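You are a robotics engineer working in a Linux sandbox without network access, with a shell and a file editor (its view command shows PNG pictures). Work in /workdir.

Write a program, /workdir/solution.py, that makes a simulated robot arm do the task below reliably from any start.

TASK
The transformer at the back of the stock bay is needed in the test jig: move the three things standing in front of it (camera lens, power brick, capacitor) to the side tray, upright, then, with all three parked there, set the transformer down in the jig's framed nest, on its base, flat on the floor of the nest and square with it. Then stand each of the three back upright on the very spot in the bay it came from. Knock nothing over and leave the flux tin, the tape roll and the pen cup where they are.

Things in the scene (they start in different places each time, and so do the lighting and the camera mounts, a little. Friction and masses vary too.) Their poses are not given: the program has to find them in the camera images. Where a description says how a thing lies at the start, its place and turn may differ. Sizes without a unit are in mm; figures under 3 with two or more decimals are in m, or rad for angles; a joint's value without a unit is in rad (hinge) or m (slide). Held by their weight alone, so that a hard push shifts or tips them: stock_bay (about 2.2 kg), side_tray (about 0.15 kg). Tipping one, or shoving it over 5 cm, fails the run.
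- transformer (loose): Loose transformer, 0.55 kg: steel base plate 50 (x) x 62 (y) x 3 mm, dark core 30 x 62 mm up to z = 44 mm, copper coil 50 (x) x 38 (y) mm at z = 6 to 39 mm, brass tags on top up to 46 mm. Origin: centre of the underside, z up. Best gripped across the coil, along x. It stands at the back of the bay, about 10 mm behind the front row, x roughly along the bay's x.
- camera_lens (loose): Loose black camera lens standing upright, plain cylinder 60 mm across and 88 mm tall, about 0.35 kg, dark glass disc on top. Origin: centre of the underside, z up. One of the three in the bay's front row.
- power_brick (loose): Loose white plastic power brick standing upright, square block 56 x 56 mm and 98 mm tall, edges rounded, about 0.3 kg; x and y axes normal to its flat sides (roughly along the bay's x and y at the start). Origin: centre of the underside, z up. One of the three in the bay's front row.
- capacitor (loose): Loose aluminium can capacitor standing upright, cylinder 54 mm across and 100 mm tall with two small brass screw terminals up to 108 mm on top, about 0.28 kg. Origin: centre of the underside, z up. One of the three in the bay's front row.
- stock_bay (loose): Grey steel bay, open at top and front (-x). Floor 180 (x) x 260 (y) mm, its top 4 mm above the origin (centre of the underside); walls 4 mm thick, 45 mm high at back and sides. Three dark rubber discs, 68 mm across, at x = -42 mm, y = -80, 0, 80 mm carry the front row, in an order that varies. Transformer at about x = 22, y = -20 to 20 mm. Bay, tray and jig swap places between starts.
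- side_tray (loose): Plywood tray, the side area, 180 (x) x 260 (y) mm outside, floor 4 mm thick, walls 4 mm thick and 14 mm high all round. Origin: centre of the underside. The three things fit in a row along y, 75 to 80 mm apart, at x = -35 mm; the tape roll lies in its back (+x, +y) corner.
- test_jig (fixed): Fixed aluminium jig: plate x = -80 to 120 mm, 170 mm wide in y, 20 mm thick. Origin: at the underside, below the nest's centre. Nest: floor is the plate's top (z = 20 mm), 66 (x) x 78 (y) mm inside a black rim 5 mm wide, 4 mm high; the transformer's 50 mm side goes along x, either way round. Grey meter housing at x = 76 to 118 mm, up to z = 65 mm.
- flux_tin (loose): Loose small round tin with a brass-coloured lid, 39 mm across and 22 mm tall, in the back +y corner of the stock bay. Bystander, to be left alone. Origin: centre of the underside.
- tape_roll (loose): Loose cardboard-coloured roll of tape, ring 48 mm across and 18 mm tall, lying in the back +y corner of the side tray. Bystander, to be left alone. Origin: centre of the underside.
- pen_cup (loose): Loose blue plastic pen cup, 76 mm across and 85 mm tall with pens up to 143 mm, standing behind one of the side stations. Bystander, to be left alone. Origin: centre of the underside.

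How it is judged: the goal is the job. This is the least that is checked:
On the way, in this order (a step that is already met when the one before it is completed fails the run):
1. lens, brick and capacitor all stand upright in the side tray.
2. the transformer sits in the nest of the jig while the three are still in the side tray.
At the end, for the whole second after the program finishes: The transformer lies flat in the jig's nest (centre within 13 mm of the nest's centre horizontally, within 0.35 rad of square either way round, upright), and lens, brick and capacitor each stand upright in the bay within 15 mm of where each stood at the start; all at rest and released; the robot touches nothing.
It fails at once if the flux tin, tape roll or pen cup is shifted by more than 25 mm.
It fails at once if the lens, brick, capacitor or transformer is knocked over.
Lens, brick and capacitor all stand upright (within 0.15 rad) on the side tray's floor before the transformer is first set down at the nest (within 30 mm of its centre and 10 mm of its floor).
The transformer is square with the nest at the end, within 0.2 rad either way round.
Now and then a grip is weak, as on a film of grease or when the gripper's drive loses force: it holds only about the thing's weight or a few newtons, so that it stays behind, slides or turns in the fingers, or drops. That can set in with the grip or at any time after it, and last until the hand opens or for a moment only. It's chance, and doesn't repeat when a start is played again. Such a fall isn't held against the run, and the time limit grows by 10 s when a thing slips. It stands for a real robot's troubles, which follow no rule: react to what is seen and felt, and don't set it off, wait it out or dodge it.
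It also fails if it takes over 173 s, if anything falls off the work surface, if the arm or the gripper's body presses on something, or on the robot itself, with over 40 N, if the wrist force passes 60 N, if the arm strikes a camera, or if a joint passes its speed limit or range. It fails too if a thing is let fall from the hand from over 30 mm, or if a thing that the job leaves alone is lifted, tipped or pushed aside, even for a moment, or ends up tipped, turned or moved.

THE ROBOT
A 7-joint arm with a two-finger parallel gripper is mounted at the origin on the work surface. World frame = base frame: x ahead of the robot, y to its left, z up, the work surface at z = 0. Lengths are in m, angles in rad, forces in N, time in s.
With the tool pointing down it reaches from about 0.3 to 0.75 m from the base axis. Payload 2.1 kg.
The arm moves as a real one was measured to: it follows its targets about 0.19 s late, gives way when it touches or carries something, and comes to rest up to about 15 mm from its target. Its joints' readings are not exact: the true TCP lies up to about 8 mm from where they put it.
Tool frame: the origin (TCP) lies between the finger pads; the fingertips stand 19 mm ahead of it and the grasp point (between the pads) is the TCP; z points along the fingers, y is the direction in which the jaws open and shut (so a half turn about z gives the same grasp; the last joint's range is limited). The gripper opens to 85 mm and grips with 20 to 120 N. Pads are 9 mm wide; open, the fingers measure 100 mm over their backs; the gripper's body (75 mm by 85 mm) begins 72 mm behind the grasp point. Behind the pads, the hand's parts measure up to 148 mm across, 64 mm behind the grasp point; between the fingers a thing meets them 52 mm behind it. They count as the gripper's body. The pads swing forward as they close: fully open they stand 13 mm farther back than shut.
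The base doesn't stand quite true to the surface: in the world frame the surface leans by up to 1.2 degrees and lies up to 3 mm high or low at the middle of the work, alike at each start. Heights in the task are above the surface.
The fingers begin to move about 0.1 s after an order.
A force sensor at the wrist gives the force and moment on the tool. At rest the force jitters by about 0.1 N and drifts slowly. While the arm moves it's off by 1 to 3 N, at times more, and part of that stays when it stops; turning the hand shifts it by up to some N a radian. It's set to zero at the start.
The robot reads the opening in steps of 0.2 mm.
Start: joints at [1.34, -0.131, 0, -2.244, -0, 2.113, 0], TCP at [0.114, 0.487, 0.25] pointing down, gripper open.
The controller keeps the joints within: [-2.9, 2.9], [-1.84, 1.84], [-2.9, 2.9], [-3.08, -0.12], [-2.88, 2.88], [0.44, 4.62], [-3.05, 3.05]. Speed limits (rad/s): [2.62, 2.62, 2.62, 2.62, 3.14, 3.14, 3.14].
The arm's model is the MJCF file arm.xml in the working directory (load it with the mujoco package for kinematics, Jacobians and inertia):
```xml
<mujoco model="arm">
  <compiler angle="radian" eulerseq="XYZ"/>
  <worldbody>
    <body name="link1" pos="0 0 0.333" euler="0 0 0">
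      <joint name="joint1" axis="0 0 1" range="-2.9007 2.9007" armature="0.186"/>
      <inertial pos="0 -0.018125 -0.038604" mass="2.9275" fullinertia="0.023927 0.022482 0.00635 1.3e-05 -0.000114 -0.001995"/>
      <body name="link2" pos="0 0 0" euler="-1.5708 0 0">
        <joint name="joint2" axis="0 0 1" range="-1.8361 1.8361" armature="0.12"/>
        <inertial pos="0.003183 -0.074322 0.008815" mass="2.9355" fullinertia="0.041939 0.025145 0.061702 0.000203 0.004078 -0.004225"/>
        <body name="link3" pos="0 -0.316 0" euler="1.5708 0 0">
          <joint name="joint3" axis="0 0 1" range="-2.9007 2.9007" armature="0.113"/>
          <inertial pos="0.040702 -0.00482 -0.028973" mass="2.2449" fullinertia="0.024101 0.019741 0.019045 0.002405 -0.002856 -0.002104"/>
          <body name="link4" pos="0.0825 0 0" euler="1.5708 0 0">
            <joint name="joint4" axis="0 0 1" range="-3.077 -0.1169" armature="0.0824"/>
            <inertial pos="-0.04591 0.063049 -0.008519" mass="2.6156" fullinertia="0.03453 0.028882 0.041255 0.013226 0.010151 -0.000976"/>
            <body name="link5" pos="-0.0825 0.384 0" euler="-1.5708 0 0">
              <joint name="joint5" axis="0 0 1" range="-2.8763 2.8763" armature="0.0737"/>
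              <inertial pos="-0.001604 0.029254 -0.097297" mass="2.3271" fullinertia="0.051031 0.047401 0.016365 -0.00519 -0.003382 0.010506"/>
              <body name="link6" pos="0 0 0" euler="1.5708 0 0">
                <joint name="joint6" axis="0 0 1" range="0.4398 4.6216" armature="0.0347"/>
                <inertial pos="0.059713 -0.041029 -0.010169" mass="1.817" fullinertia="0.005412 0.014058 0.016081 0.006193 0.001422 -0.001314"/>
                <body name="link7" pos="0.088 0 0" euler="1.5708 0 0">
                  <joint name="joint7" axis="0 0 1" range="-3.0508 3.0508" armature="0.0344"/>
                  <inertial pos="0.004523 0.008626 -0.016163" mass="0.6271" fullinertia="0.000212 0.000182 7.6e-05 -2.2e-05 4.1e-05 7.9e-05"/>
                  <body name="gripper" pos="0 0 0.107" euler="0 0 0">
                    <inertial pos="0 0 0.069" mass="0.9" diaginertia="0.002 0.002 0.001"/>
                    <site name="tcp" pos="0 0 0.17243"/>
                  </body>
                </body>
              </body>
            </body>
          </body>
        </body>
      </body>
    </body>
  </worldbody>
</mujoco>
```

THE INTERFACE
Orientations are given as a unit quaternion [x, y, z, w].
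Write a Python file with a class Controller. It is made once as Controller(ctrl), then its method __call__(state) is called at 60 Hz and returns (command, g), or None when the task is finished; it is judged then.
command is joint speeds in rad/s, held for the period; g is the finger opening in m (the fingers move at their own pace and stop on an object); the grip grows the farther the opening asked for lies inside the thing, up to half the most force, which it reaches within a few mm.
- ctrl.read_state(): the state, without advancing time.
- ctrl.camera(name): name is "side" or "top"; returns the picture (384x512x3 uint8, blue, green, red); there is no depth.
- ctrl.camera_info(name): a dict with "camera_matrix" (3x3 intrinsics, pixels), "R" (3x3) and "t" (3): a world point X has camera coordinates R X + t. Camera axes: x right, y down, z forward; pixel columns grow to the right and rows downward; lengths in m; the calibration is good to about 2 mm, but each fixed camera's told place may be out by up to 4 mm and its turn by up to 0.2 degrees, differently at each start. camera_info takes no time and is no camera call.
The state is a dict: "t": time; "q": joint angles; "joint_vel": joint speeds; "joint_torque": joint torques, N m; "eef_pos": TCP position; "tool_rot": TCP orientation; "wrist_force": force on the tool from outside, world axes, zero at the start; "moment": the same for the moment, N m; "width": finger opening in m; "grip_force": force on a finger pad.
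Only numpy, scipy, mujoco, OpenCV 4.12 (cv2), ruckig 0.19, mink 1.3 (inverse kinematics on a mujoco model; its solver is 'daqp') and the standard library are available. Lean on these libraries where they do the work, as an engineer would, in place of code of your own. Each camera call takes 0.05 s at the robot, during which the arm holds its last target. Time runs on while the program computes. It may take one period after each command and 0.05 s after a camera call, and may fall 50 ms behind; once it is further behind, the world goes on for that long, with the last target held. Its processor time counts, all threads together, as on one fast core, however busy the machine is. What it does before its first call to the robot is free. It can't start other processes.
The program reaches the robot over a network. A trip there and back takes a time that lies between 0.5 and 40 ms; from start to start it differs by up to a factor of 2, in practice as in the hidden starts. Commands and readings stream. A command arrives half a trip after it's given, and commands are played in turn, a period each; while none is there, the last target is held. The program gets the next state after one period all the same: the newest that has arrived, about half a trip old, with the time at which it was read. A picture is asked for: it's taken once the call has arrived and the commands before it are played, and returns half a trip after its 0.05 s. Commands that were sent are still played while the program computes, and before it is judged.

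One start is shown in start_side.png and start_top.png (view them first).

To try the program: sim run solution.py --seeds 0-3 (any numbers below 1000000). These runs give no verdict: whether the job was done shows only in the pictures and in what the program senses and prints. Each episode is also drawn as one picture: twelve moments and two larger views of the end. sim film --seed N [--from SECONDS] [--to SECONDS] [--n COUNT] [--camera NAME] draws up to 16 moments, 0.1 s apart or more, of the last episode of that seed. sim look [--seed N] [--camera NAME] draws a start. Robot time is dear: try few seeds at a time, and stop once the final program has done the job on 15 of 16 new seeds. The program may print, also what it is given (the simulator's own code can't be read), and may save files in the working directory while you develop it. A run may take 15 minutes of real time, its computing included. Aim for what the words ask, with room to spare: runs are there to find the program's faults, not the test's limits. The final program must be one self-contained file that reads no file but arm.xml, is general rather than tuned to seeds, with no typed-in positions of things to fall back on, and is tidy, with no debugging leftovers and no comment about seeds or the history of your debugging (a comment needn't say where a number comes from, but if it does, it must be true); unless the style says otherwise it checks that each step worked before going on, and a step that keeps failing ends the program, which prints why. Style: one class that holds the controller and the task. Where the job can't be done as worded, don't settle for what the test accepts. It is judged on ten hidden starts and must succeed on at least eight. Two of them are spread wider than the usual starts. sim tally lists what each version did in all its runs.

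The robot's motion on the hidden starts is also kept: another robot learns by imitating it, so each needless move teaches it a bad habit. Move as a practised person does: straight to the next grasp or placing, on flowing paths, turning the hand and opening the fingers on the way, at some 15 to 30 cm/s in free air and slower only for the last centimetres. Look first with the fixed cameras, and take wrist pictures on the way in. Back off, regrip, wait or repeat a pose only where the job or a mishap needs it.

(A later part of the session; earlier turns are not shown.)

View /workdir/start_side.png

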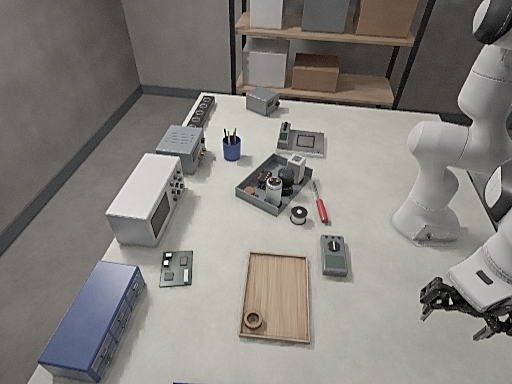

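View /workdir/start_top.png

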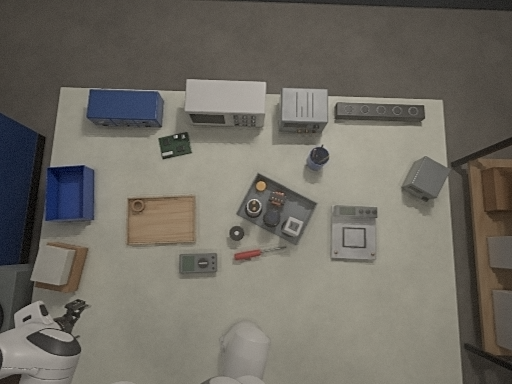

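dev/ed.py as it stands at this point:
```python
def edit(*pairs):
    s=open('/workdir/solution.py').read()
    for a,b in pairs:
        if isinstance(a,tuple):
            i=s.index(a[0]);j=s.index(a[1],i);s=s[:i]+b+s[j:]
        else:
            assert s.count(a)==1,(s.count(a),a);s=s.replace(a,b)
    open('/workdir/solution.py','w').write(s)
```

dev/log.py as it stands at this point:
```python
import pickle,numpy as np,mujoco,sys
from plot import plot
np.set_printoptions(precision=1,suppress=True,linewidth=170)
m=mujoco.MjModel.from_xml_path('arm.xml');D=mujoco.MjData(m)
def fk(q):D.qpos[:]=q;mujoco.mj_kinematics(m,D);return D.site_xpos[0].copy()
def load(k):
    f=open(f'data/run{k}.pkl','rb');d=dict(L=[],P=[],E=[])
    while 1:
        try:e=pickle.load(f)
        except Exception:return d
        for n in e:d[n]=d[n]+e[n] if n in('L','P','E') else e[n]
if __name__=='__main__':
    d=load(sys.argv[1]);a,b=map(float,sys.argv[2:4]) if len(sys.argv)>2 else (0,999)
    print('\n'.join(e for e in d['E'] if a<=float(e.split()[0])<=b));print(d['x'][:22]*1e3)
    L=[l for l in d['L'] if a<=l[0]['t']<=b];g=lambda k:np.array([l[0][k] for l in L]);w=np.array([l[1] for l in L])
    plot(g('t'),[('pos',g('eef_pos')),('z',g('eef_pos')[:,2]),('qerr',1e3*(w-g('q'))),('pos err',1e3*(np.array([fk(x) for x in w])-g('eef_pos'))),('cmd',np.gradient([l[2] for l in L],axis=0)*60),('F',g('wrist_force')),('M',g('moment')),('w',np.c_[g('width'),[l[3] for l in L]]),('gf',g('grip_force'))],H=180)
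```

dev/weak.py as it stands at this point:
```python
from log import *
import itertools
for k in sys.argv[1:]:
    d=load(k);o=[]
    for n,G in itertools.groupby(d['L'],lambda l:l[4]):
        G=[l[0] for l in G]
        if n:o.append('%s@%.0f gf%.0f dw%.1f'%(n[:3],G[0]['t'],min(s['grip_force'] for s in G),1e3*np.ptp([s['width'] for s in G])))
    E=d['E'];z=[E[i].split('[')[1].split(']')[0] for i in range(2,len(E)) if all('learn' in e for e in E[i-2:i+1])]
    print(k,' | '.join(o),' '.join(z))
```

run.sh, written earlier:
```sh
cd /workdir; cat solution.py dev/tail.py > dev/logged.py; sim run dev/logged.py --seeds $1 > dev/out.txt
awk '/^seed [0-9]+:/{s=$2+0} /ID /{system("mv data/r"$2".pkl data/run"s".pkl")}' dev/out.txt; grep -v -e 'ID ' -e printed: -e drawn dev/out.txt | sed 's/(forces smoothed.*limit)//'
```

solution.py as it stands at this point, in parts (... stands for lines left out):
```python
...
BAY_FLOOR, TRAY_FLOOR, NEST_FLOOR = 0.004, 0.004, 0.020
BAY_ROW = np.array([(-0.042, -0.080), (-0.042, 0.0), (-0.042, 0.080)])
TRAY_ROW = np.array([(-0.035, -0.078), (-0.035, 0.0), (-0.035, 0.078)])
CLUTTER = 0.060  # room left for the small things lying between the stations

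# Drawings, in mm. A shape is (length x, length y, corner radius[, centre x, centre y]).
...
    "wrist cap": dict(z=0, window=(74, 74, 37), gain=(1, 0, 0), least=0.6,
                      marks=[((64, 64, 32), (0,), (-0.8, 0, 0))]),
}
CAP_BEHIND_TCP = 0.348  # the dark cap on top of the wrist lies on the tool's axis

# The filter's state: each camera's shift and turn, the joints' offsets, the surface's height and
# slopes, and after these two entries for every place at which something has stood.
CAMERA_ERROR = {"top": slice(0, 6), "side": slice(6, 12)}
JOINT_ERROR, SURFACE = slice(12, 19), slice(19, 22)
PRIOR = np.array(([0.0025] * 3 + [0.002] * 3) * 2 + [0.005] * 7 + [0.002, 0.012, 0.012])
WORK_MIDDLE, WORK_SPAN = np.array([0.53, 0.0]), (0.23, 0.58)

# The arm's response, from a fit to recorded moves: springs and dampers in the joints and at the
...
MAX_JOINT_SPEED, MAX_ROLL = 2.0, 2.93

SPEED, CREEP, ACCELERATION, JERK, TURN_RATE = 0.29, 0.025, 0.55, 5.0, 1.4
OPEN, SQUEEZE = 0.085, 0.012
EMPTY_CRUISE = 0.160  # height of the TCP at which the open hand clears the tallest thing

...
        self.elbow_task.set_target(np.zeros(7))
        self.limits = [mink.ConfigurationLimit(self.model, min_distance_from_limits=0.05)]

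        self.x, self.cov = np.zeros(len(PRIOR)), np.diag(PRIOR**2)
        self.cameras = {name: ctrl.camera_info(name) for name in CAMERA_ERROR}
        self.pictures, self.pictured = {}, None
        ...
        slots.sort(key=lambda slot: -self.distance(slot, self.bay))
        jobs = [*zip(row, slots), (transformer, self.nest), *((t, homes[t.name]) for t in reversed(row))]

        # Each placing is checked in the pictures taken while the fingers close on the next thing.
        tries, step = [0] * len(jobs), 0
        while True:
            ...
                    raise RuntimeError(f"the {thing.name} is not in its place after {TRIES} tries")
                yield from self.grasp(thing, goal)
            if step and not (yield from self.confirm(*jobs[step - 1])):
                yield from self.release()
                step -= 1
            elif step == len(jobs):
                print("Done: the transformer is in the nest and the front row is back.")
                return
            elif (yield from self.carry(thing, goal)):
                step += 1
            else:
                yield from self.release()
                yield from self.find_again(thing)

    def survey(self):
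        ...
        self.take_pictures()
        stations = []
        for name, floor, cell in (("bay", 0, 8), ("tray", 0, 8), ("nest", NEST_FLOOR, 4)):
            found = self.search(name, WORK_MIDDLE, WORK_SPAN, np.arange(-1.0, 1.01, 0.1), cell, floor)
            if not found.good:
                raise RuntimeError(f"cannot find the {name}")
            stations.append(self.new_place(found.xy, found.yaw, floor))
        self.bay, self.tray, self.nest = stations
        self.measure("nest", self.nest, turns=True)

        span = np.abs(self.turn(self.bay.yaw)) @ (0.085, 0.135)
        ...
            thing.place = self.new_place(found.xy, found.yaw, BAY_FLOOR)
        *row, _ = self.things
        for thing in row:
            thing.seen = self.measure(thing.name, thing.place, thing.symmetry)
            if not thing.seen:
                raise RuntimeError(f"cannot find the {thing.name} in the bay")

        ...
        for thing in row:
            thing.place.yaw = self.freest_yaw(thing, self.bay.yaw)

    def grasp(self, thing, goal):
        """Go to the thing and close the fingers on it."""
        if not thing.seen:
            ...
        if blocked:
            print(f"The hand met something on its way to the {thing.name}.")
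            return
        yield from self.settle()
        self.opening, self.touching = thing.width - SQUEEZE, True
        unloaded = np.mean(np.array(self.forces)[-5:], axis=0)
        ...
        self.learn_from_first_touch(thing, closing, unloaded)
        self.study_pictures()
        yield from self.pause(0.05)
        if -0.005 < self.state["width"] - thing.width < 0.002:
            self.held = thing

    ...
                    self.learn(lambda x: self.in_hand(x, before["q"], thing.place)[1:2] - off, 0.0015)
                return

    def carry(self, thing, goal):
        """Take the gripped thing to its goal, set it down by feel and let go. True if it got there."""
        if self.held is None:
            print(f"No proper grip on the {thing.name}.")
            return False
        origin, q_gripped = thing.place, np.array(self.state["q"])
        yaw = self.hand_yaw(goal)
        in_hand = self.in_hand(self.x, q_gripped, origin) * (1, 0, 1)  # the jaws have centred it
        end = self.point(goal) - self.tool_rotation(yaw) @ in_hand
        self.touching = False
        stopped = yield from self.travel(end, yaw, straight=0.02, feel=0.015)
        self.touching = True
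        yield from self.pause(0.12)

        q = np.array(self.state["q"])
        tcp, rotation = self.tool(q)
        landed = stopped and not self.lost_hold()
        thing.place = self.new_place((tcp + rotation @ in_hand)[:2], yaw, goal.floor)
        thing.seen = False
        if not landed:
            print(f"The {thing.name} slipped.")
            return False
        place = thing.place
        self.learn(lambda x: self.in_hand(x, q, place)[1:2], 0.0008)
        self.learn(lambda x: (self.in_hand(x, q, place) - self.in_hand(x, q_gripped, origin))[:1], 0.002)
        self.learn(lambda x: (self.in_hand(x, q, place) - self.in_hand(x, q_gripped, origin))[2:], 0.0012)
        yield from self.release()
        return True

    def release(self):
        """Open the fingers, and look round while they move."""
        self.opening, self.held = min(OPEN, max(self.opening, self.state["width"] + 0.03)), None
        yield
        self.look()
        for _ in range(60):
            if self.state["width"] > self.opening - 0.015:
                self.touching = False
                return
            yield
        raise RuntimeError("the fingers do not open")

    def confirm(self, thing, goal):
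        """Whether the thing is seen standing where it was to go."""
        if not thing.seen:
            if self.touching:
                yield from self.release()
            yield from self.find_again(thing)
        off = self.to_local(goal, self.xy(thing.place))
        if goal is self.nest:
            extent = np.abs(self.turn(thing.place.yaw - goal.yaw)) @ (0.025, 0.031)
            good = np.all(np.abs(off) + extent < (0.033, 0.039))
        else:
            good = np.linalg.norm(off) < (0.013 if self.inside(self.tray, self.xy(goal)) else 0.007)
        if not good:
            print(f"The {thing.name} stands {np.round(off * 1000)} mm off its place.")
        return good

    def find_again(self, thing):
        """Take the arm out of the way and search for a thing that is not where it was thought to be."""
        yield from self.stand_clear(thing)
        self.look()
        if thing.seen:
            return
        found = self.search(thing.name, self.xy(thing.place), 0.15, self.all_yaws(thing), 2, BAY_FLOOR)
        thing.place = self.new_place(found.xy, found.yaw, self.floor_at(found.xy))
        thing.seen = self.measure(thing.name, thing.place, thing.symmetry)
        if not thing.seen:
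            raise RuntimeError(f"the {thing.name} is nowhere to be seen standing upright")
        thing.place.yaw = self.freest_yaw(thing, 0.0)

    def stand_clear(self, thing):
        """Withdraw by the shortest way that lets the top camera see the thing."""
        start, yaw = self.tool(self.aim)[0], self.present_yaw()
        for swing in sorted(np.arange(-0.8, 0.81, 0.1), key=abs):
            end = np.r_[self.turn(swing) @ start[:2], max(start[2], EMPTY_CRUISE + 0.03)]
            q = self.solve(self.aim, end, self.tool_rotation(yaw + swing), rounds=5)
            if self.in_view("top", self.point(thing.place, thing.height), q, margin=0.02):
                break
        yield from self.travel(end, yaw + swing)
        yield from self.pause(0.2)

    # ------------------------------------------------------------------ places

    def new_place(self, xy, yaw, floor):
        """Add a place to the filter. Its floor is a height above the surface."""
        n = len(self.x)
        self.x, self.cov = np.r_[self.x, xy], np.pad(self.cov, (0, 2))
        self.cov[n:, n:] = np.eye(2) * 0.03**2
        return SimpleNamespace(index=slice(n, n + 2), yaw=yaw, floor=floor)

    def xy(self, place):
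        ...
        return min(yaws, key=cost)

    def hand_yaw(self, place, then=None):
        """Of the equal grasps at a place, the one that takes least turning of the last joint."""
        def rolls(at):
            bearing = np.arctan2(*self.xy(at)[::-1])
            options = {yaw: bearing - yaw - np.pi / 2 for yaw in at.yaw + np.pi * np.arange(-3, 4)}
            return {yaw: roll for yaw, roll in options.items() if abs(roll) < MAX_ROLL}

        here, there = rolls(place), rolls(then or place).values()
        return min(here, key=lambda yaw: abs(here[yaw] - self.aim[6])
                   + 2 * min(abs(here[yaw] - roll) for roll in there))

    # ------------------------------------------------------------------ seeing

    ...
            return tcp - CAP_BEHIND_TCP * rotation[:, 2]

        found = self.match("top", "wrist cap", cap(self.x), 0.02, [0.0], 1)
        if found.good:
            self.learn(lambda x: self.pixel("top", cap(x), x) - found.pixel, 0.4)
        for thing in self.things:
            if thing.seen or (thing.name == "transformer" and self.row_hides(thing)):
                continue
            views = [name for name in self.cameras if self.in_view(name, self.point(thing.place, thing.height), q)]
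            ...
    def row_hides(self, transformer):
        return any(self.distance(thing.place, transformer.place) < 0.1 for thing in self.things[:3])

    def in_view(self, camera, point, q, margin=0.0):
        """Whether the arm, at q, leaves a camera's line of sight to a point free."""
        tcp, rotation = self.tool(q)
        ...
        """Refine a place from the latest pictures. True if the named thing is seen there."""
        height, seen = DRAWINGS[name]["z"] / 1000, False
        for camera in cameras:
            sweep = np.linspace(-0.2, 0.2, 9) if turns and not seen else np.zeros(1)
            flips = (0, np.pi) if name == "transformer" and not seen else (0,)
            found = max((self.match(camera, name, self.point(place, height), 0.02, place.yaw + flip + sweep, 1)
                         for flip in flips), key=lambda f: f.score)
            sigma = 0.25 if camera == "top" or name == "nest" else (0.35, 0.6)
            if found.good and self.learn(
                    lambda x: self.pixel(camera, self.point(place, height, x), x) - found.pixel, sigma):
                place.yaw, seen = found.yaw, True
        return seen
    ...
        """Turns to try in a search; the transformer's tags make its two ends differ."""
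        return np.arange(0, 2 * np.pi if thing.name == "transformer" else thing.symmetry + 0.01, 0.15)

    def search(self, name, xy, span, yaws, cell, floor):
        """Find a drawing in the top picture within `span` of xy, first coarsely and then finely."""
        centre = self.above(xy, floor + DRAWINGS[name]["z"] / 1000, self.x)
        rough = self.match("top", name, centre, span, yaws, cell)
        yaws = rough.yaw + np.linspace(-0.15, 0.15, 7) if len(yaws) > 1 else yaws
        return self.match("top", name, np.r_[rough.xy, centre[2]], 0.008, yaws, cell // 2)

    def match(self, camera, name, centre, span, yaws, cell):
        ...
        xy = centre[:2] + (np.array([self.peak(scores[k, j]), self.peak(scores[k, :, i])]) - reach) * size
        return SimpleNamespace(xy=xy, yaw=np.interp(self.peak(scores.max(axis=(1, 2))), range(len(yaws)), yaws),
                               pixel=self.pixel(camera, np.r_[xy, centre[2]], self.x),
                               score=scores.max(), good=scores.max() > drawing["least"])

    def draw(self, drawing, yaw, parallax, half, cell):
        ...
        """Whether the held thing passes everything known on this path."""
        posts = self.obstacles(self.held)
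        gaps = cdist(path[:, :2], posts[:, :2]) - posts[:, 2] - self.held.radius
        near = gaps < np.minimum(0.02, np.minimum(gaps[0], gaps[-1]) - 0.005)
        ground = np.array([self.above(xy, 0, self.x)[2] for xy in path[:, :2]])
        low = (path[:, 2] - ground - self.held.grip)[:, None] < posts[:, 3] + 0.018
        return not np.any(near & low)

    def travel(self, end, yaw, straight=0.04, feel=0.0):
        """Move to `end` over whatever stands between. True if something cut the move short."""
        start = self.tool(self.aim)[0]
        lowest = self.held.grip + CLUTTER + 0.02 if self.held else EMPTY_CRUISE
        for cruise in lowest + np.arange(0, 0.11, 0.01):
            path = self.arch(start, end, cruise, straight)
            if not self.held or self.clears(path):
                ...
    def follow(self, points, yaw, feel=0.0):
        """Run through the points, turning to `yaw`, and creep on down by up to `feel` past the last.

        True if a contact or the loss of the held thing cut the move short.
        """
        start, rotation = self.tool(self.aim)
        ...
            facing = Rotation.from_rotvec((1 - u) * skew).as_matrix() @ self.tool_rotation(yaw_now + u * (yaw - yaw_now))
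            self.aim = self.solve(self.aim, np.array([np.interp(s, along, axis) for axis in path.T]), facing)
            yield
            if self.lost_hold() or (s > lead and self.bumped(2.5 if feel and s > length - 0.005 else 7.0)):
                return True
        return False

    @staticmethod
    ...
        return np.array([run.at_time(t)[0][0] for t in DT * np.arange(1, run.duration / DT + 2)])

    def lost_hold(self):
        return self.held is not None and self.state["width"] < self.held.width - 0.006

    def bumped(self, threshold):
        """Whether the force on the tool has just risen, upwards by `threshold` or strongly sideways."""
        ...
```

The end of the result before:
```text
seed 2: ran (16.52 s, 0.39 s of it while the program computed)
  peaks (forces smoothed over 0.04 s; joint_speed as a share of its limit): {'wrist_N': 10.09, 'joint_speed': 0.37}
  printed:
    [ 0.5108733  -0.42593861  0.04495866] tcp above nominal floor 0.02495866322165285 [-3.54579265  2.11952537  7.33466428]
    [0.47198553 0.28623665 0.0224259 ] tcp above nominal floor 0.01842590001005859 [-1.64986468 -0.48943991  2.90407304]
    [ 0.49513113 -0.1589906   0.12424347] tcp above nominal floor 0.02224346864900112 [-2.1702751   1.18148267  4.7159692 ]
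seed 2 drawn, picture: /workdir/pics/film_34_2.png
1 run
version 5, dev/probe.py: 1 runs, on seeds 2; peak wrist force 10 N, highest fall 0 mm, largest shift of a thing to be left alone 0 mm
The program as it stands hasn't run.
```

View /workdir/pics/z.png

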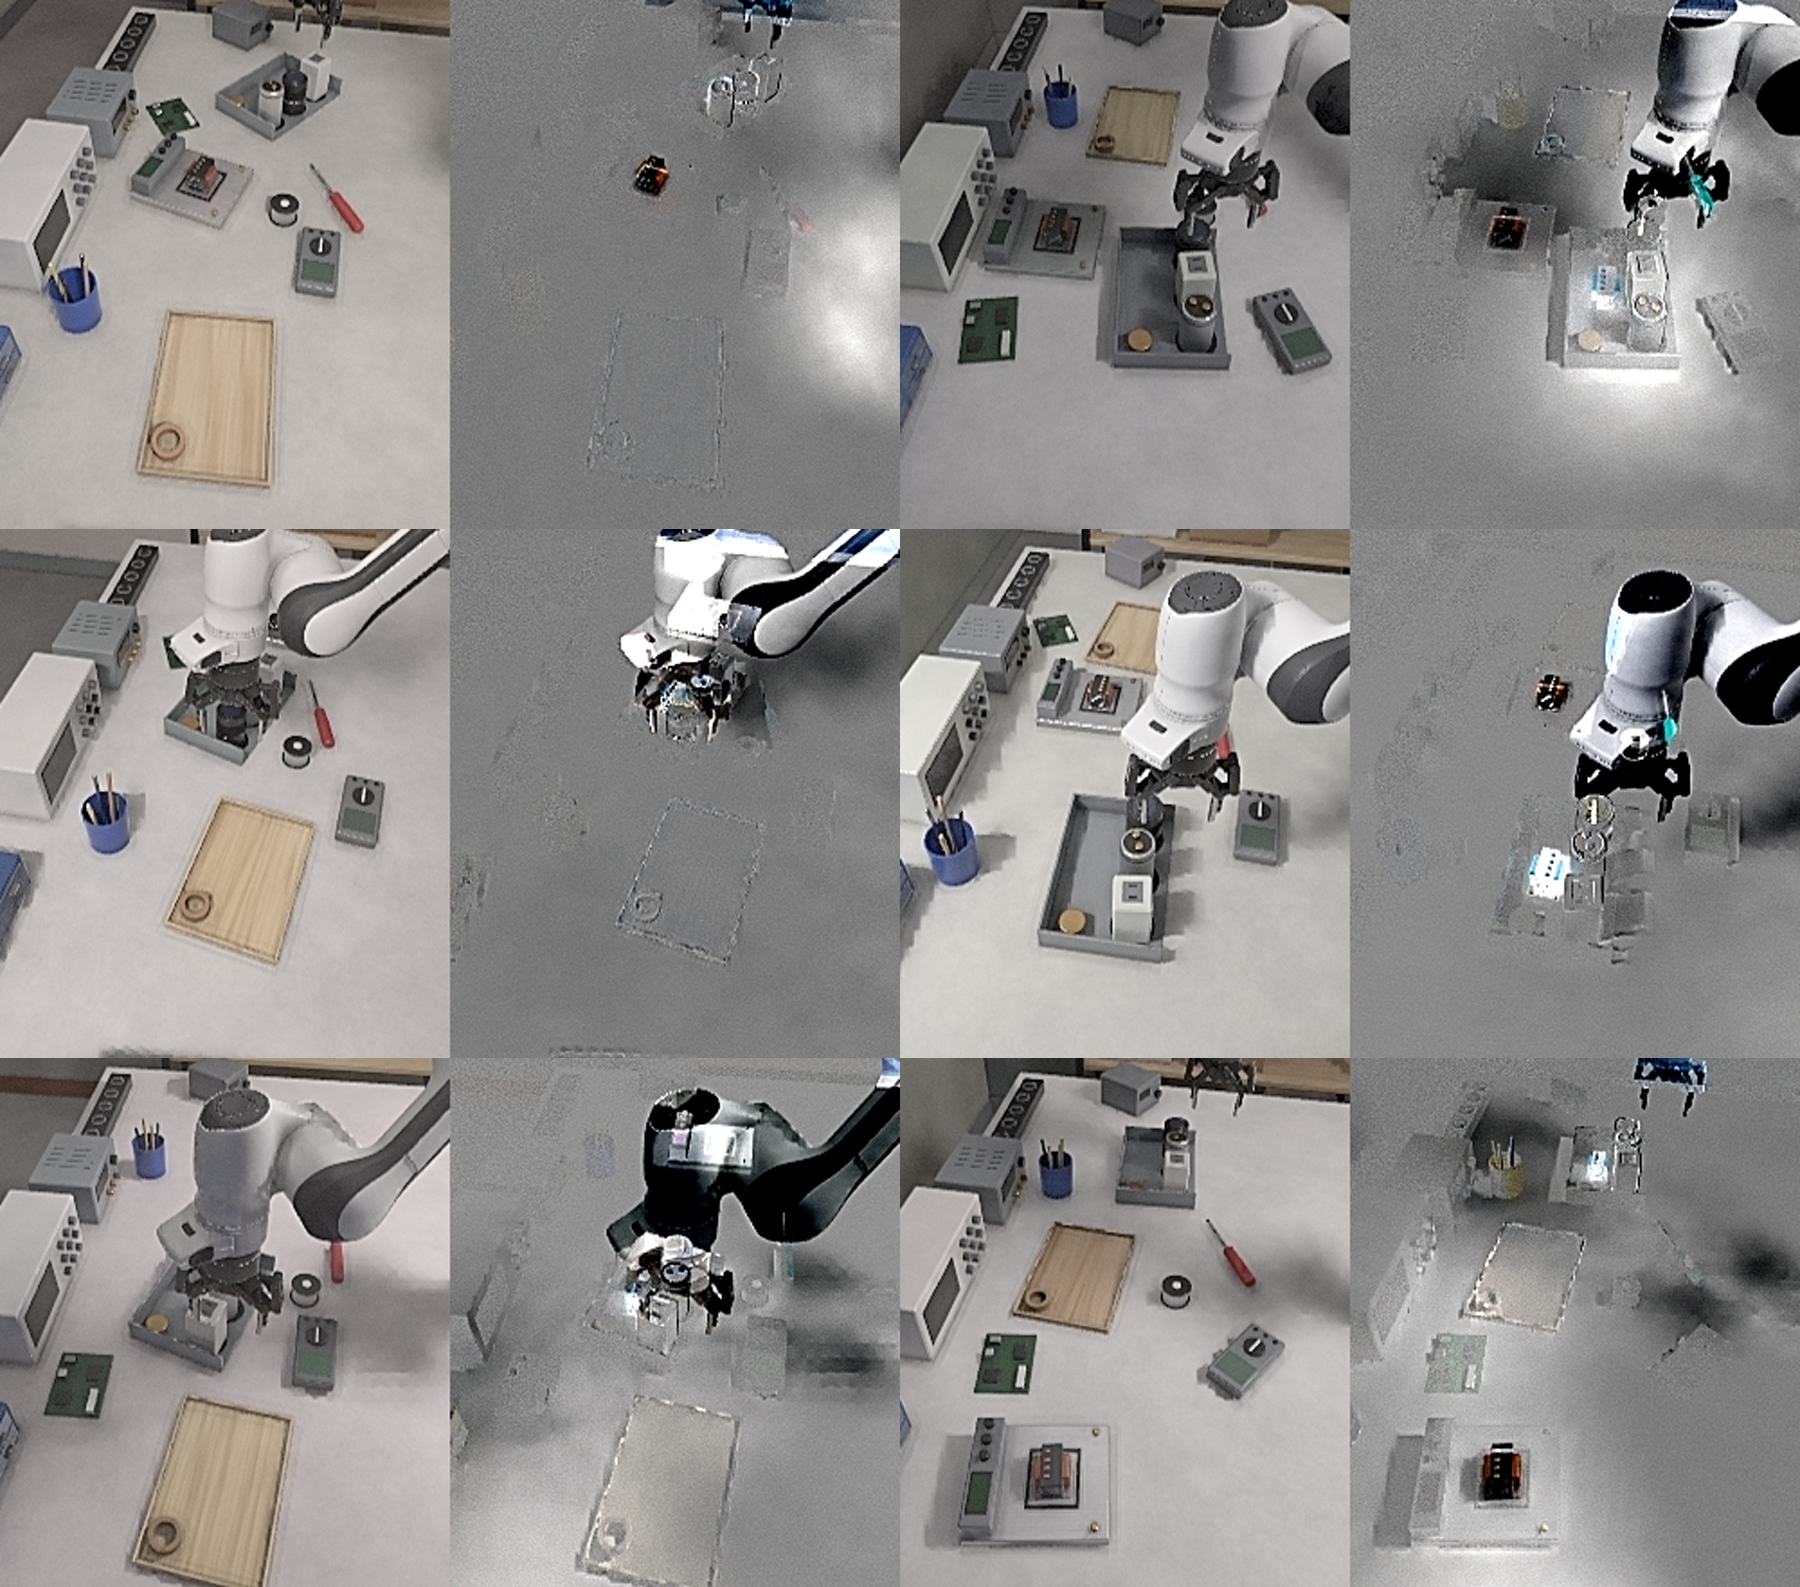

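```bash
cd /workdir/dev; python - <<'E'
from ed import edit
edit(
("""on the tool's axis
""","""on the tool's axis
# Links of one open finger in the tool's frame, in mm: (y, z) of both ends, half thickness, half width.
FINGER_LINKS = [((30, -100), (62, -104), 6, 12), ((65, -104), (69, -57), 6, 12), ((13, -94), (50, -50), 6, 18),
                ((68, -57), (50, -50), 6, 11), ((52, -50), (52, -29), 4, 9), ((-28, -91), (28, -91), 8, 20)]
"""),
(("PRIOR = np","WORK_MIDDLE, WORK"),'''# It starts from the offsets and slopes that it found on average on this robot.
USUAL_ERRORS = np.array([0] * 12 + [-2.5, 1, 1.5, -4, 9, -14, 0] + [-1.5, -4, -9]) / 1000
ERROR_SPREAD = np.array(([2.5] * 3 + [2] * 3) * 2 + [4, 4, 4, 4, 6, 9, 4] + [2, 10, 10]) / 1000
'''),
("self.x, self.cov = np.zeros(len(PRIOR)), np.diag(PRIOR**2)","self.x, self.cov = USUAL_ERRORS.copy(), np.diag(ERROR_SPREAD**2)"),
("""        # Each placing is checked""","""        yield from self.first_approach(*jobs[0])

        # Each placing is checked"""),
("""                yield from self.release()
                step -= 1""","""                step -= 1"""),
("""                yield from self.release()
                yield from self.find_again(thing)

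    def survey""","""                yield from self.release()

    def survey"""),
('self.measure("nest", self.nest, turns=True)','self.measure("nest", self.nest, turns=False)'),
("thing.seen = self.measure(thing.name, thing.place, thing.symmetry)\n            if not","thing.seen = self.measure(thing.name, thing.place, turns=False)\n            if not"),
(("    def grasp(self","        yield from self.settle()"),'''    def first_approach(self, thing, goal):
        """Go to just above the first thing, and see where the hand truly is before it goes in."""
        backdrop = self.pictures["side"]
        hover = self.point(thing.place, thing.height + 0.03)
        yield from self.travel(hover, self.hand_yaw(thing.place, goal), straight=0.0)
        yield from self.pause(0.15)
        self.look()
        self.measure_hand(backdrop)

    def grasp(self, thing, goal):
        """Go to the thing and close the fingers on it."""
        if not thing.seen:
            yield from self.find_again(thing)
        self.opening = thing.gape
        if (yield from self.travel(self.point(thing.place, thing.grip), self.hand_yaw(thing.place, goal))):
            print(f"The hand met something on its way to the {thing.name}.")
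            return
'''),
("""        if -0.005 < self.state["width"] - thing.width < 0.002:""","""        if -0.0055 < self.state["width"] - thing.width < 0.002 and self.state["grip_force"] > FIRM_GRIP:"""),
("OPEN, SQUEEZE = 0.085, 0.012","OPEN, SQUEEZE, FIRM_GRIP = 0.085, 0.012, 20.0"),
(("    def carry(self","    def release"),'''    def carry(self, thing, goal):
        """Take the gripped thing to its goal, set it down by feel and let go. True if it got there."""
        origin, q_gripped = thing.place, self.state["q"]
        if self.held is None:
            print(f"No firm grip on the {thing.name}.")
            self.expect(thing, self.xy(origin), origin.yaw)
            return False
        yaw = self.hand_yaw(goal)
        turn_in_hand = origin.yaw - self.present_yaw()
        in_hand = self.in_hand(self.x, q_gripped, origin) * (1, 0, 1)  # the jaws have centred it
        end = self.point(goal) - self.tool_rotation(yaw) @ in_hand
        self.touching = False
        for extra_room in (0.0, 0.04, 0.08):
            yield from self.travel(end, yaw, straight=0.03, feel=0.03, extra_room=extra_room)
            if self.lost_hold() or np.linalg.norm(self.tool(self.state["q"])[0][:2] - end[:2]) < 0.015:
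                break
            if self.lifting_weakly():
                print(f"The grip on the {thing.name} has gone weak; setting it down again.")
                yield from self.follow([self.tool(q_gripped)[0]], self.present_yaw())
                yield from self.pause(0.15)
                self.expect(thing, self.xy(origin), origin.yaw)
                return False
            print(f"The {thing.name} met something on the way; going higher.")
        else:
            raise RuntimeError(f"the way is blocked for the {thing.name}")

        tcp = self.tool(self.state["q"])[0]
        if self.lost_hold():
            print(f"The {thing.name} slipped from the fingers.")
            left_behind = np.linalg.norm(tcp[:2] - self.xy(origin)) < 0.04
            self.expect(thing, self.xy(origin) if left_behind else tcp[:2], self.present_yaw() + turn_in_hand)
            return False
        self.touching = True
        yield from self.pause(0.1)
        q = self.state["q"]
        self.expect(thing, self.xy(goal), yaw + turn_in_hand)

        def slide(x):
            return self.in_hand(x, q, thing.place) - self.in_hand(x, q_gripped, origin) * (1, 0, 1)

        # Unless it has slid in the fingers, the thing stands where the hand has put it.
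        if self.learn(lambda x: slide(x)[2:], 0.0015):
            self.learn(lambda x: slide(x)[:2], (0.002, 0.001))
        yield from self.release()
        return True

    def expect(self, thing, xy, yaw):
        """Note that the thing should now be near xy, and has yet to be seen there."""
        thing.place, thing.seen = self.new_place(xy, yaw, self.floor_at(xy)), False

'''),
("""        if not good:
            print(f"The {thing.name} stands {np.round(off * 1000)} mm off its place.")
""","""        if not good:
            print(f"The {thing.name} stands {np.round(off * 1000)} mm off its place.")
            if self.touching:
                yield from self.release()
"""),
("else 0.007)","else 0.008)"),
(("    def find_again","    # ------------------------------------------------------------------ places"),'''    def find_again(self, thing):
        """Take the arm out of the way and look for the thing: first where it should be, then all round."""
        yield from self.stand_clear(thing)
        self.look()
        for span, margin in ((0.05, None), (0.15, 0.12), (0.3, 0.22)):
            if thing.seen:
                break
            if margin:
                yield from self.stand_clear(thing, margin)
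                self.take_pictures()
            xy = self.xy(thing.place)
            found = self.search(thing.name, xy, span, self.all_yaws(thing), 2, thing.place.floor)
            if found.merit > (0.1 if margin else 0.0):
                self.expect(thing, found.xy, found.yaw)
                thing.seen = self.measure(thing.name, thing.place, thing.symmetry, self.views(thing))
        if not thing.seen:
            raise RuntimeError(f"the {thing.name} is nowhere to be seen standing upright")
        thing.place.yaw = self.freest_yaw(thing, thing.place.yaw)

    def stand_clear(self, thing, margin=0.02):
        """Withdraw by the shortest swing that lets the top camera see the thing."""
        start, yaw = self.tool(self.aim)[0], self.present_yaw()
        bearing = np.arctan2(start[1], start[0])
        for swing in sorted(np.arange(-0.9, 1.31, 0.05) - bearing, key=abs):
            end = np.r_[self.turn(swing) @ start[:2], max(start[2], EMPTY_CRUISE + 0.03)]
            q = self.solve(self.aim, end, self.tool_rotation(yaw + swing), rounds=4)
            if self.in_view("top", self.point(thing.place, thing.height), q, margin):
                break
        yield from self.travel(end, yaw + swing, extra_room=0.03)
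        yield from self.pause(0.15)

'''),
("""        here, there = rolls(place), rolls(then or place).values()
        return min(here, key=lambda yaw: abs(here[yaw] - self.aim[6])
                   + 2 * min(abs(here[yaw] - roll) for roll in there))
""","""        return min(reachable(place), key=lambda yaw: abs(yaw - self.present_yaw())
                   + 2 * np.abs(yaw - reachable(then or place)).min())
"""),
(("""the one that takes least turning of the last""","""
        return min(reachable"""),'''the one that takes least turning, there and on to the next place."""
        def reachable(at):
            yaws = at.yaw % np.pi + np.pi * np.arange(-3, 2)
            return yaws[np.abs(np.arctan2(*self.xy(at)[::-1]) - yaws - np.pi / 2) < MAX_ROLL]
'''),
("""        if found.good:
            self.learn(lambda x: self.pixel("top", cap""","""        if found.merit > 0:
            self.learn(lambda x: self.pixel("top", cap"""),
("if not found.good:","if found.merit < 0:"),
("score=scores.max(), good=scores.max() > drawing[\"least\"])","merit=scores.max() - drawing[\"least\"])"),
(("""            if thing.seen or (thing.name ==""","    def in_view"),'''            if not thing.seen and not self.behind_row(thing):
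                thing.seen = self.measure(thing.name, thing.place, thing.symmetry, self.views(thing))

    def measure_hand(self, backdrop):
        """Fit the outline of the black, open hand to what has gone dark in the side picture."""
        q, reach, fine = self.pictured["q"], 8, 4
        tcp, rotation = self.tool(q)
        parts = [[(x, side * (y + dy), z + dz) for y, z in ends for x in (-wide, wide)
                  for dy, dz in ((thick, 0), (-thick, 0), (0, thick), (0, -thick))]
                 for *ends, thick, wide in FINGER_LINKS for side in (-1, 1)]
        parts.append([(*self.turn(angle) @ (37.5, 0), z) for angle in np.arange(0, 6.28, 0.4) for z in (-135, -116)])
        outlines = [np.array([self.pixel("side", tcp + rotation @ corner / 1000, self.x) for corner in part])
                    for part in parts]
        left, top, width, height = cv2.boundingRect(np.float32(np.vstack(outlines)))
        hand = np.zeros((height * fine, width * fine), np.float32)
        for outline in outlines:
            cv2.fillConvexPoly(hand, cv2.convexHull(np.int32((outline - (left, top) + 0.5) * fine)), 1)
        hand = cv2.resize(hand, (width, height), interpolation=cv2.INTER_AREA)

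        window = (width + 2 * reach, height + 2 * reach), (left + (width - 1) / 2, top + (height - 1) / 2)
        now, before = (cv2.getRectSubPix(np.exp(p[..., 0]), *window) for p in (self.pictures["side"], backdrop))
        middle = np.s_[reach:-reach, reach:-reach]
        black = np.percentile(now[middle][hand > 0.9], 60)
        contrast = np.clip(before / black - 1, 0, 1)
        evidence = (np.minimum(before, 2.2 * black) + black - 2 * np.maximum(now, black)) / black
        scores = cv2.matchTemplate(np.clip(evidence, -np.maximum(contrast, 0.3), contrast), hand, cv2.TM_CCORR)
        _, best, _, (i, j) = cv2.minMaxLoc(scores)
        if best > 0.3 * (hand * contrast[middle]).sum():
            pixel = self.pixel("side", tcp, self.x) + (self.peak(scores[j]), self.peak(scores[:, i])) - reach
            self.learn(lambda x: self.pixel("side", self.tool(q, x)[0], x) - pixel, (0.7, 1.5))

    def behind_row(self, thing):
        *row, transformer = self.things
        return (thing is transformer and self.inside(self.bay, self.xy(thing.place))
                and any(self.inside(self.bay, self.xy(other.place)) for other in row))

    def views(self, thing):
        """The cameras from which the arm did not hide the thing in the latest pictures."""
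        top = self.point(thing.place, thing.height)
        return [name for name in self.cameras if self.in_view(name, top, self.pictured["q"])]

'''),
(("            sweep = np.linspace(-0.2","                    lambda x: self.pixel(camera"),'''            sweep = np.linspace(-0.3, 0.3, 5) if turns and not seen else np.zeros(1)
            span = 0.045 if name == "transformer" and camera == "top" else 0.022
            found = self.search(name, self.xy(place), span, place.yaw + sweep, 2, place.floor, camera)
            sigma = 0.25 if camera == "top" or name == "nest" else (0.35, 0.6)
            doubt = 0.0 if camera == "top" or seen else 0.12  # alone, the slanting view must be clearer
            if found.merit > doubt and self.learn(
'''),
("cell, floor):\n        \"\"\"Find a drawing in the top picture within","cell, floor, camera=\"top\"):\n        \"\"\"Find a drawing within"),
('rough = self.match("top",','rough = self.match(camera,'),
("np.linspace(-0.15, 0.15, 7)","np.linspace(-0.12, 0.12, 5)"),
('return self.match("top", name, np.r_[rough.xy, centre[2]], 0.008,','return self.match(camera, name, np.r_[rough.xy, centre[2]], 0.002 * cell,'),
("posts[:, 3] + 0.018","posts[:, 3] + HEADROOM"),
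("CLUTTER = 0.060  # room left for the small things lying between the stations","CLUTTER = 0.060  # height allowed for the small things lying between the stations\nHEADROOM = 0.030  # under a carried thing, which may have slid down in the fingers"),
("np.minimum(0.02, np.minimum(gaps[0], gaps[-1]) - 0.005)","np.minimum(0.02, np.minimum(gaps[0], gaps[-1]) - 0.008)"),
(("    def travel","        for cruise"),'''    def travel(self, end, yaw, straight=0.04, feel=0.0, extra_room=0.0):
        """Move to `end` over whatever stands between. True if something cut the move short."""
        start = self.tool(self.aim)[0]
        if not self.held and start[2] > end[2] + 0.045 and np.linalg.norm((start - end)[:2]) < 0.02:
            t = np.linspace(0, 1, 30)[1:, None]  # already overhead: line up early on the way down
            return (yield from self.follow(end + (start - end) * (1 - t) ** np.array([5, 5, 1]), yaw))
        lowest = extra_room + (self.held.grip + CLUTTER + HEADROOM if self.held else EMPTY_CRUISE)
'''),
("True if a contact or the loss of the held thing cut","True if a contact or a failing grip cut"),
("""            if self.lost_hold() or (s > lead and self.bumped(2.5 if feel and s > length - 0.005 else 7.0)):
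                return True
""","""            creeping = feel and s > length - 0.005
            if self.lost_hold() or (s < length / 2 and self.lifting_weakly()) or (creeping and self.bumped(2.2)):
                return True
            if s > lead and self.bumped(7.0):
                self.aim = np.array(self.state["q"])
                return True
"""),
("""self.held.width - 0.006
""",'''self.held.width - 0.007

    def lifting_weakly(self):
        """Whether the grip is weak while the thing is still over the place it was taken from."""
        return (self.held is not None and self.state["grip_force"] < FIRM_GRIP
                and np.linalg.norm(self.tool(self.state["q"])[0][:2] - self.xy(self.held.place)) < 0.01)
'''),
)
E
cd ..; sed -i 's/%f.score/%(f.merit+DRAWINGS[name]["least"])/; s/if len(v)==1 or not ok:s.ev(.*/if len(v)==1 or not ok or sig in((0.7,1.5),(.002,.001)):s.ev("  learn",sig,(v*(1e3 if np.max(sig)<.1 else 1)).round(2),ok)/' dev/tail.py
sed -i "s/z=\[E\[i\].*/z=[E[i].split('[')[1].split(']')[0]+('!' if 'False' in E[i] else '') for i in range(1,len(E)) if 'CARRY' in E[i-1] and 'learn' in E[i]]/" dev/weak.py
cat > dev/sum.sh <<'E'
for k in $@; do echo == $k; python dev/log.py $k > /tmp/l; grep -e False -e '^\[' -e '0.7, 1.5' /tmp/l; grep CARRY /tmp/l | grep -o '\[.*\]' | tr '\n' ' '; echo; grep CONF /tmp/l | cut -d' ' -f3- | sed 's/True//;s/ 0.000//' | tr '\n' ' '; echo; python dev/weak.py $k; done
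E
bash dev/run.sh 11,14,15,16,21,23; bash dev/sum.sh 11 14 15 16 21 23; sim tally | tail -2
```

```text
seed 11: ran (59.97 s, 0.3 s of it while the program computed)
  peaks : {'wrist_N': 10.02, 'joint_speed': 0.32}
    26.8 The grip on the transformer has gone weak; setting it down again.
    58.6 Done: the transformer is in the nest and the front row is back.
seed 14: ran (60.12 s, 0.29 s of it while the program computed)
  peaks : {'wrist_N': 9.59, 'joint_speed': 0.34}
    58.7 Done: the transformer is in the nest and the front row is back.
seed 15: ran (49.12 s, 0.28 s of it while the program computed)
  peaks : {'wrist_N': 11.59, 'joint_speed': 0.36}
    47.7 Done: the transformer is in the nest and the front row is back.
seed 16: ran (63.24 s, 0.3 s of it while the program computed)
  peaks : {'wrist_N': 11.47, 'joint_speed': 0.41}
    61.8 Done: the transformer is in the nest and the front row is back.
seed 21: ran (50.07 s, 0.28 s of it while the program computed)
  peaks : {'wrist_N': 11.39, 'joint_speed': 0.34}
    48.7 Done: the transformer is in the nest and the front row is back.
seed 23: ran (50.35 s, 0.31 s of it while the program computed)
  peaks : {'wrist_N': 9.75, 'joint_speed': 0.35}
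    49.0 Done: the transformer is in the nest and the front row is back.
6 run
== 11
3.49   learn (0.7, 1.5) [-0.2   1.08] True
[  2.7   1.   -1.8  -0.7   1.1   0.2  -2.    1.1  -0.9  -0.8  -0.9   1.6  -1.6  -1.4   2.6  -4.1  10.8 -18.4   0.   -1.9  -6.2  -9.6]
[-0.2 -1.  63.5] [-0.3 -1.8 70.3] [-0.1 -0.8 63.3] [-0.2  0.2 26.4] [-0.1  0.1 24.8] [-1.5 -1.1 62.8] [-0.9 -1.2 70.4] [ 1.4 -0.2 65.3] 
brick [ 2.2 -0. ] 0.022  capacitor [ 1.9 -0.4] 0.009  lens [0.1 2.1] 0.009  lens [0.1 1.9] 0.009  transformer [1.9 0.1] -0.047  lens [ 1.1 -1.9] 0.011  capacitor [ 2.5 -0.5] 0.010  brick [ 1.9 -0.9] -0.034  
11 bri@5 gf64 dw0.0 | cap@12 gf64 dw0.0 | len@19 gf65 dw0.0 | tra@26 gf14 dw1.3 | tra@31 gf66 dw0.0 | len@39 gf65 dw0.2 | cap@46 gf64 dw0.0 | bri@53 gf64 dw0.0 -0.45 -0.44 -0.04 0.01 -1.51 -2.25 -1.81
== 14
3.00   learn (0.7, 1.5) [0.25 1.78] True
[  2.9  -2.3  -1.6   0.4   0.2   0.7  -0.4   0.8  -0.6  -0.2  -0.1  -0.7  -2.1  -3.4   3.1  -3.4  10.8 -15.4   0.1  -3.4  -3.9  -9.7]
[-0.6 -1.1 68.6] [-1.  -0.7 66.2] [-0.8  0.7 63.5] [ 1.2  0.7 25.7] [-0.4 -0.6 62.7] [-0.6 -1.3 65.7] [ 1.3  0.  70.2] 
capacitor [ 0.2 -2.2] 0.010  brick [0.5 0.7] -0.030  lens [0.2 2.9] 0.005  transformer [0.1 2.8] -0.013  lens [ 1.2 -0.8] 0.011  brick [1.1 1. ] 0.018  capacitor [2.6 0.8] 0.007  
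14 cap@4 gf64 dw0.0 | bri@13 gf64 dw0.0 | len@22 gf65 dw0.0 | tra@30 gf36 dw1.2 | len@36 gf65 dw0.0 | bri@44 gf64 dw0.2 | cap@53 gf65 dw0.0 -0.62 -0.84 -0.92 5.5 -0.02 -1.72 -1.83
== 15
3.56   learn (0.7, 1.5) [-0.02  0.37] True
[  1.5  -1.3  -2.1   0.4  -0.4  -0.4   1.6  -0.8   0.2   0.5   0.8  -0.5  -0.7  -1.6   0.6  -3.8  12.1 -16.4  -0.   -2.7  -2.5  -8.6]
[-0.8 -1.  63.7] [-0.3 -1.3 63.4] [ 0.3 -0.7 70.1] [ 0.5 -0.3 26.2] [ 1.  -1.4 70.7] [ 0.1 -1.2 63. ] [-1.6 -2.1 66.1] 
brick [3.8 0.5] -0.012  lens [0.6 2.2] 0.008  capacitor [3.5 1.2] 0.007  transformer [ 1.2 -1.6] -0.012  capacitor [0.6 1.2] 0.011  lens [-0.7 -1.8] 0.012  brick [ 0.9 -1. ] -0.003  
15 bri@5 gf65 dw0.0 | len@11 gf65 dw0.0 | cap@17 gf65 dw0.0 | tra@23 gf67 dw0.0 | cap@30 gf64 dw0.0 | len@37 gf65 dw0.0 | bri@43 gf64 dw0.0 -1.33 0.31 -0.9 -0.28 -1.74 -1.03 -1.73
== 16
3.98   learn (0.7, 1.5) [0.2  1.06] True
37.17   learn (0.35, 0.6) [-0.45  3.06] False
[  2.6   1.   -0.4  -1.3  -0.1  -1.4  -1.1   0.6  -1.9  -1.8  -0.2   2.3  -2.8  -1.8   1.9  -2.5  15.7 -16.4  -0.   -3.   -8.3  -8.1]
[ 1.2 -1.8 61.7] [-0.7  0.1 71.1] [ 1.8 -0.  65.4] [ 0.9  0.  27. ] [-0.3 -0.6 64.8] [ 0.3 -0.8 69.8] [-0.  -0.8 62.8] 
lens [-2.5 -0.5] 0.022  capacitor [ 1.7 -0.6] 0.018  brick [ 0.6 -1.3] 0.033  transformer [ 1.6 -0.5] -0.008  brick [ 0.6 -0.7] -0.017  capacitor [-0.2 -2. ] 0.002  lens [ 0.2 -0.3] 0.045  
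16 len@5 gf65 dw0.0 | cap@14 gf65 dw0.0 | bri@23 gf65 dw0.0 | tra@31 gf67 dw0.0 | bri@37 gf64 dw0.0 | cap@46 gf65 dw0.0 | len@54 gf65 dw0.0 2.17 0.32 -0.36 0.91 -1.22 -1.73 -1.71
== 21
3.73   learn (0.7, 1.5) [0.67 0.64] True
[  0.4  -1.5  -2.6   2.   -1.7  -0.7   3.2   1.2   1.2   0.7   1.7  -0.6  -1.   -2.2  -0.1  -1.5  12.9 -14.6  -0.   -3.4  -4.7  -6.6]
[ 0.7 -3.2 64.2] [ 0.5 -0.7 69.8] [ 0.2  0.6 63. ] [-0.8 -0.  27.2] [-1.1 -0.9 63.5] [-0.3 -0.6 70.2] [-0.1 -0.8 65.9] 
brick [-0.1 -3.2] -0.020  capacitor [ 1.  -2.2] 0.012  lens [-1.2 -2.6] 0.012  transformer [ 1.6 -0.7] -0.019  lens [2.  0.6] 0.006  capacitor [4.  0.9] 0.004  brick [2.6 1.2] 0.015  
21 bri@5 gf64 dw0.0 | cap@12 gf64 dw0.0 | len@18 gf65 dw0.0 | tra@25 gf66 dw0.0 | len@32 gf65 dw0.0 | cap@38 gf64 dw0.0 | bri@44 gf64 dw0.0 -2.92 -0.67 -0.56 -2.19 -1.12 -1.68 -2.17
== 23
3.33   learn (0.7, 1.5) [-0.05  0.86] True
[  1.    0.4  -1.4  -1.1  -0.   -3.2   2.7  -0.   -0.2   0.3   1.    1.5  -4.2  -0.5   2.8  -2.9  14.6 -15.5  -0.   -2.2  -2.6  -7.6]
[ 0.6 -0.4 60.9] [-1.  -0.7 65.5] [-0.3 -1.5 70.3] [-0.   0.3 25.3] [-0.6 -0.9 70.4] [-0.2 -1.2 65.5] [-0.5 -0.7 63.9] 
lens [-1.9  0.7] 0.003  brick [2.3 0.3] -0.002  capacitor [2.3 1.4] 0.008  transformer [3.  1.2] -0.009  capacitor [2.6 0. ] 0.006  brick [2.4 2.3] -0.004  lens [2.  2.7] 0.001  
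23 len@5 gf65 dw0.0 | bri@11 gf64 dw0.0 | cap@18 gf64 dw0.2 | tra@24 gf66 dw0.0 | cap@32 gf64 dw0.0 | bri@38 gf65 dw0.0 | len@44 gf65 dw0.0 -1.1 0.2 -0.49 0.96 -1.91 -1.6 -1.48
version 6, dev/logged.py: 6 runs, on seeds 11,14-16,21,23; peak wrist force 12 N, highest fall 0 mm, largest shift of a thing to be left alone 4 mm
The program as it stands hasn't run.
```

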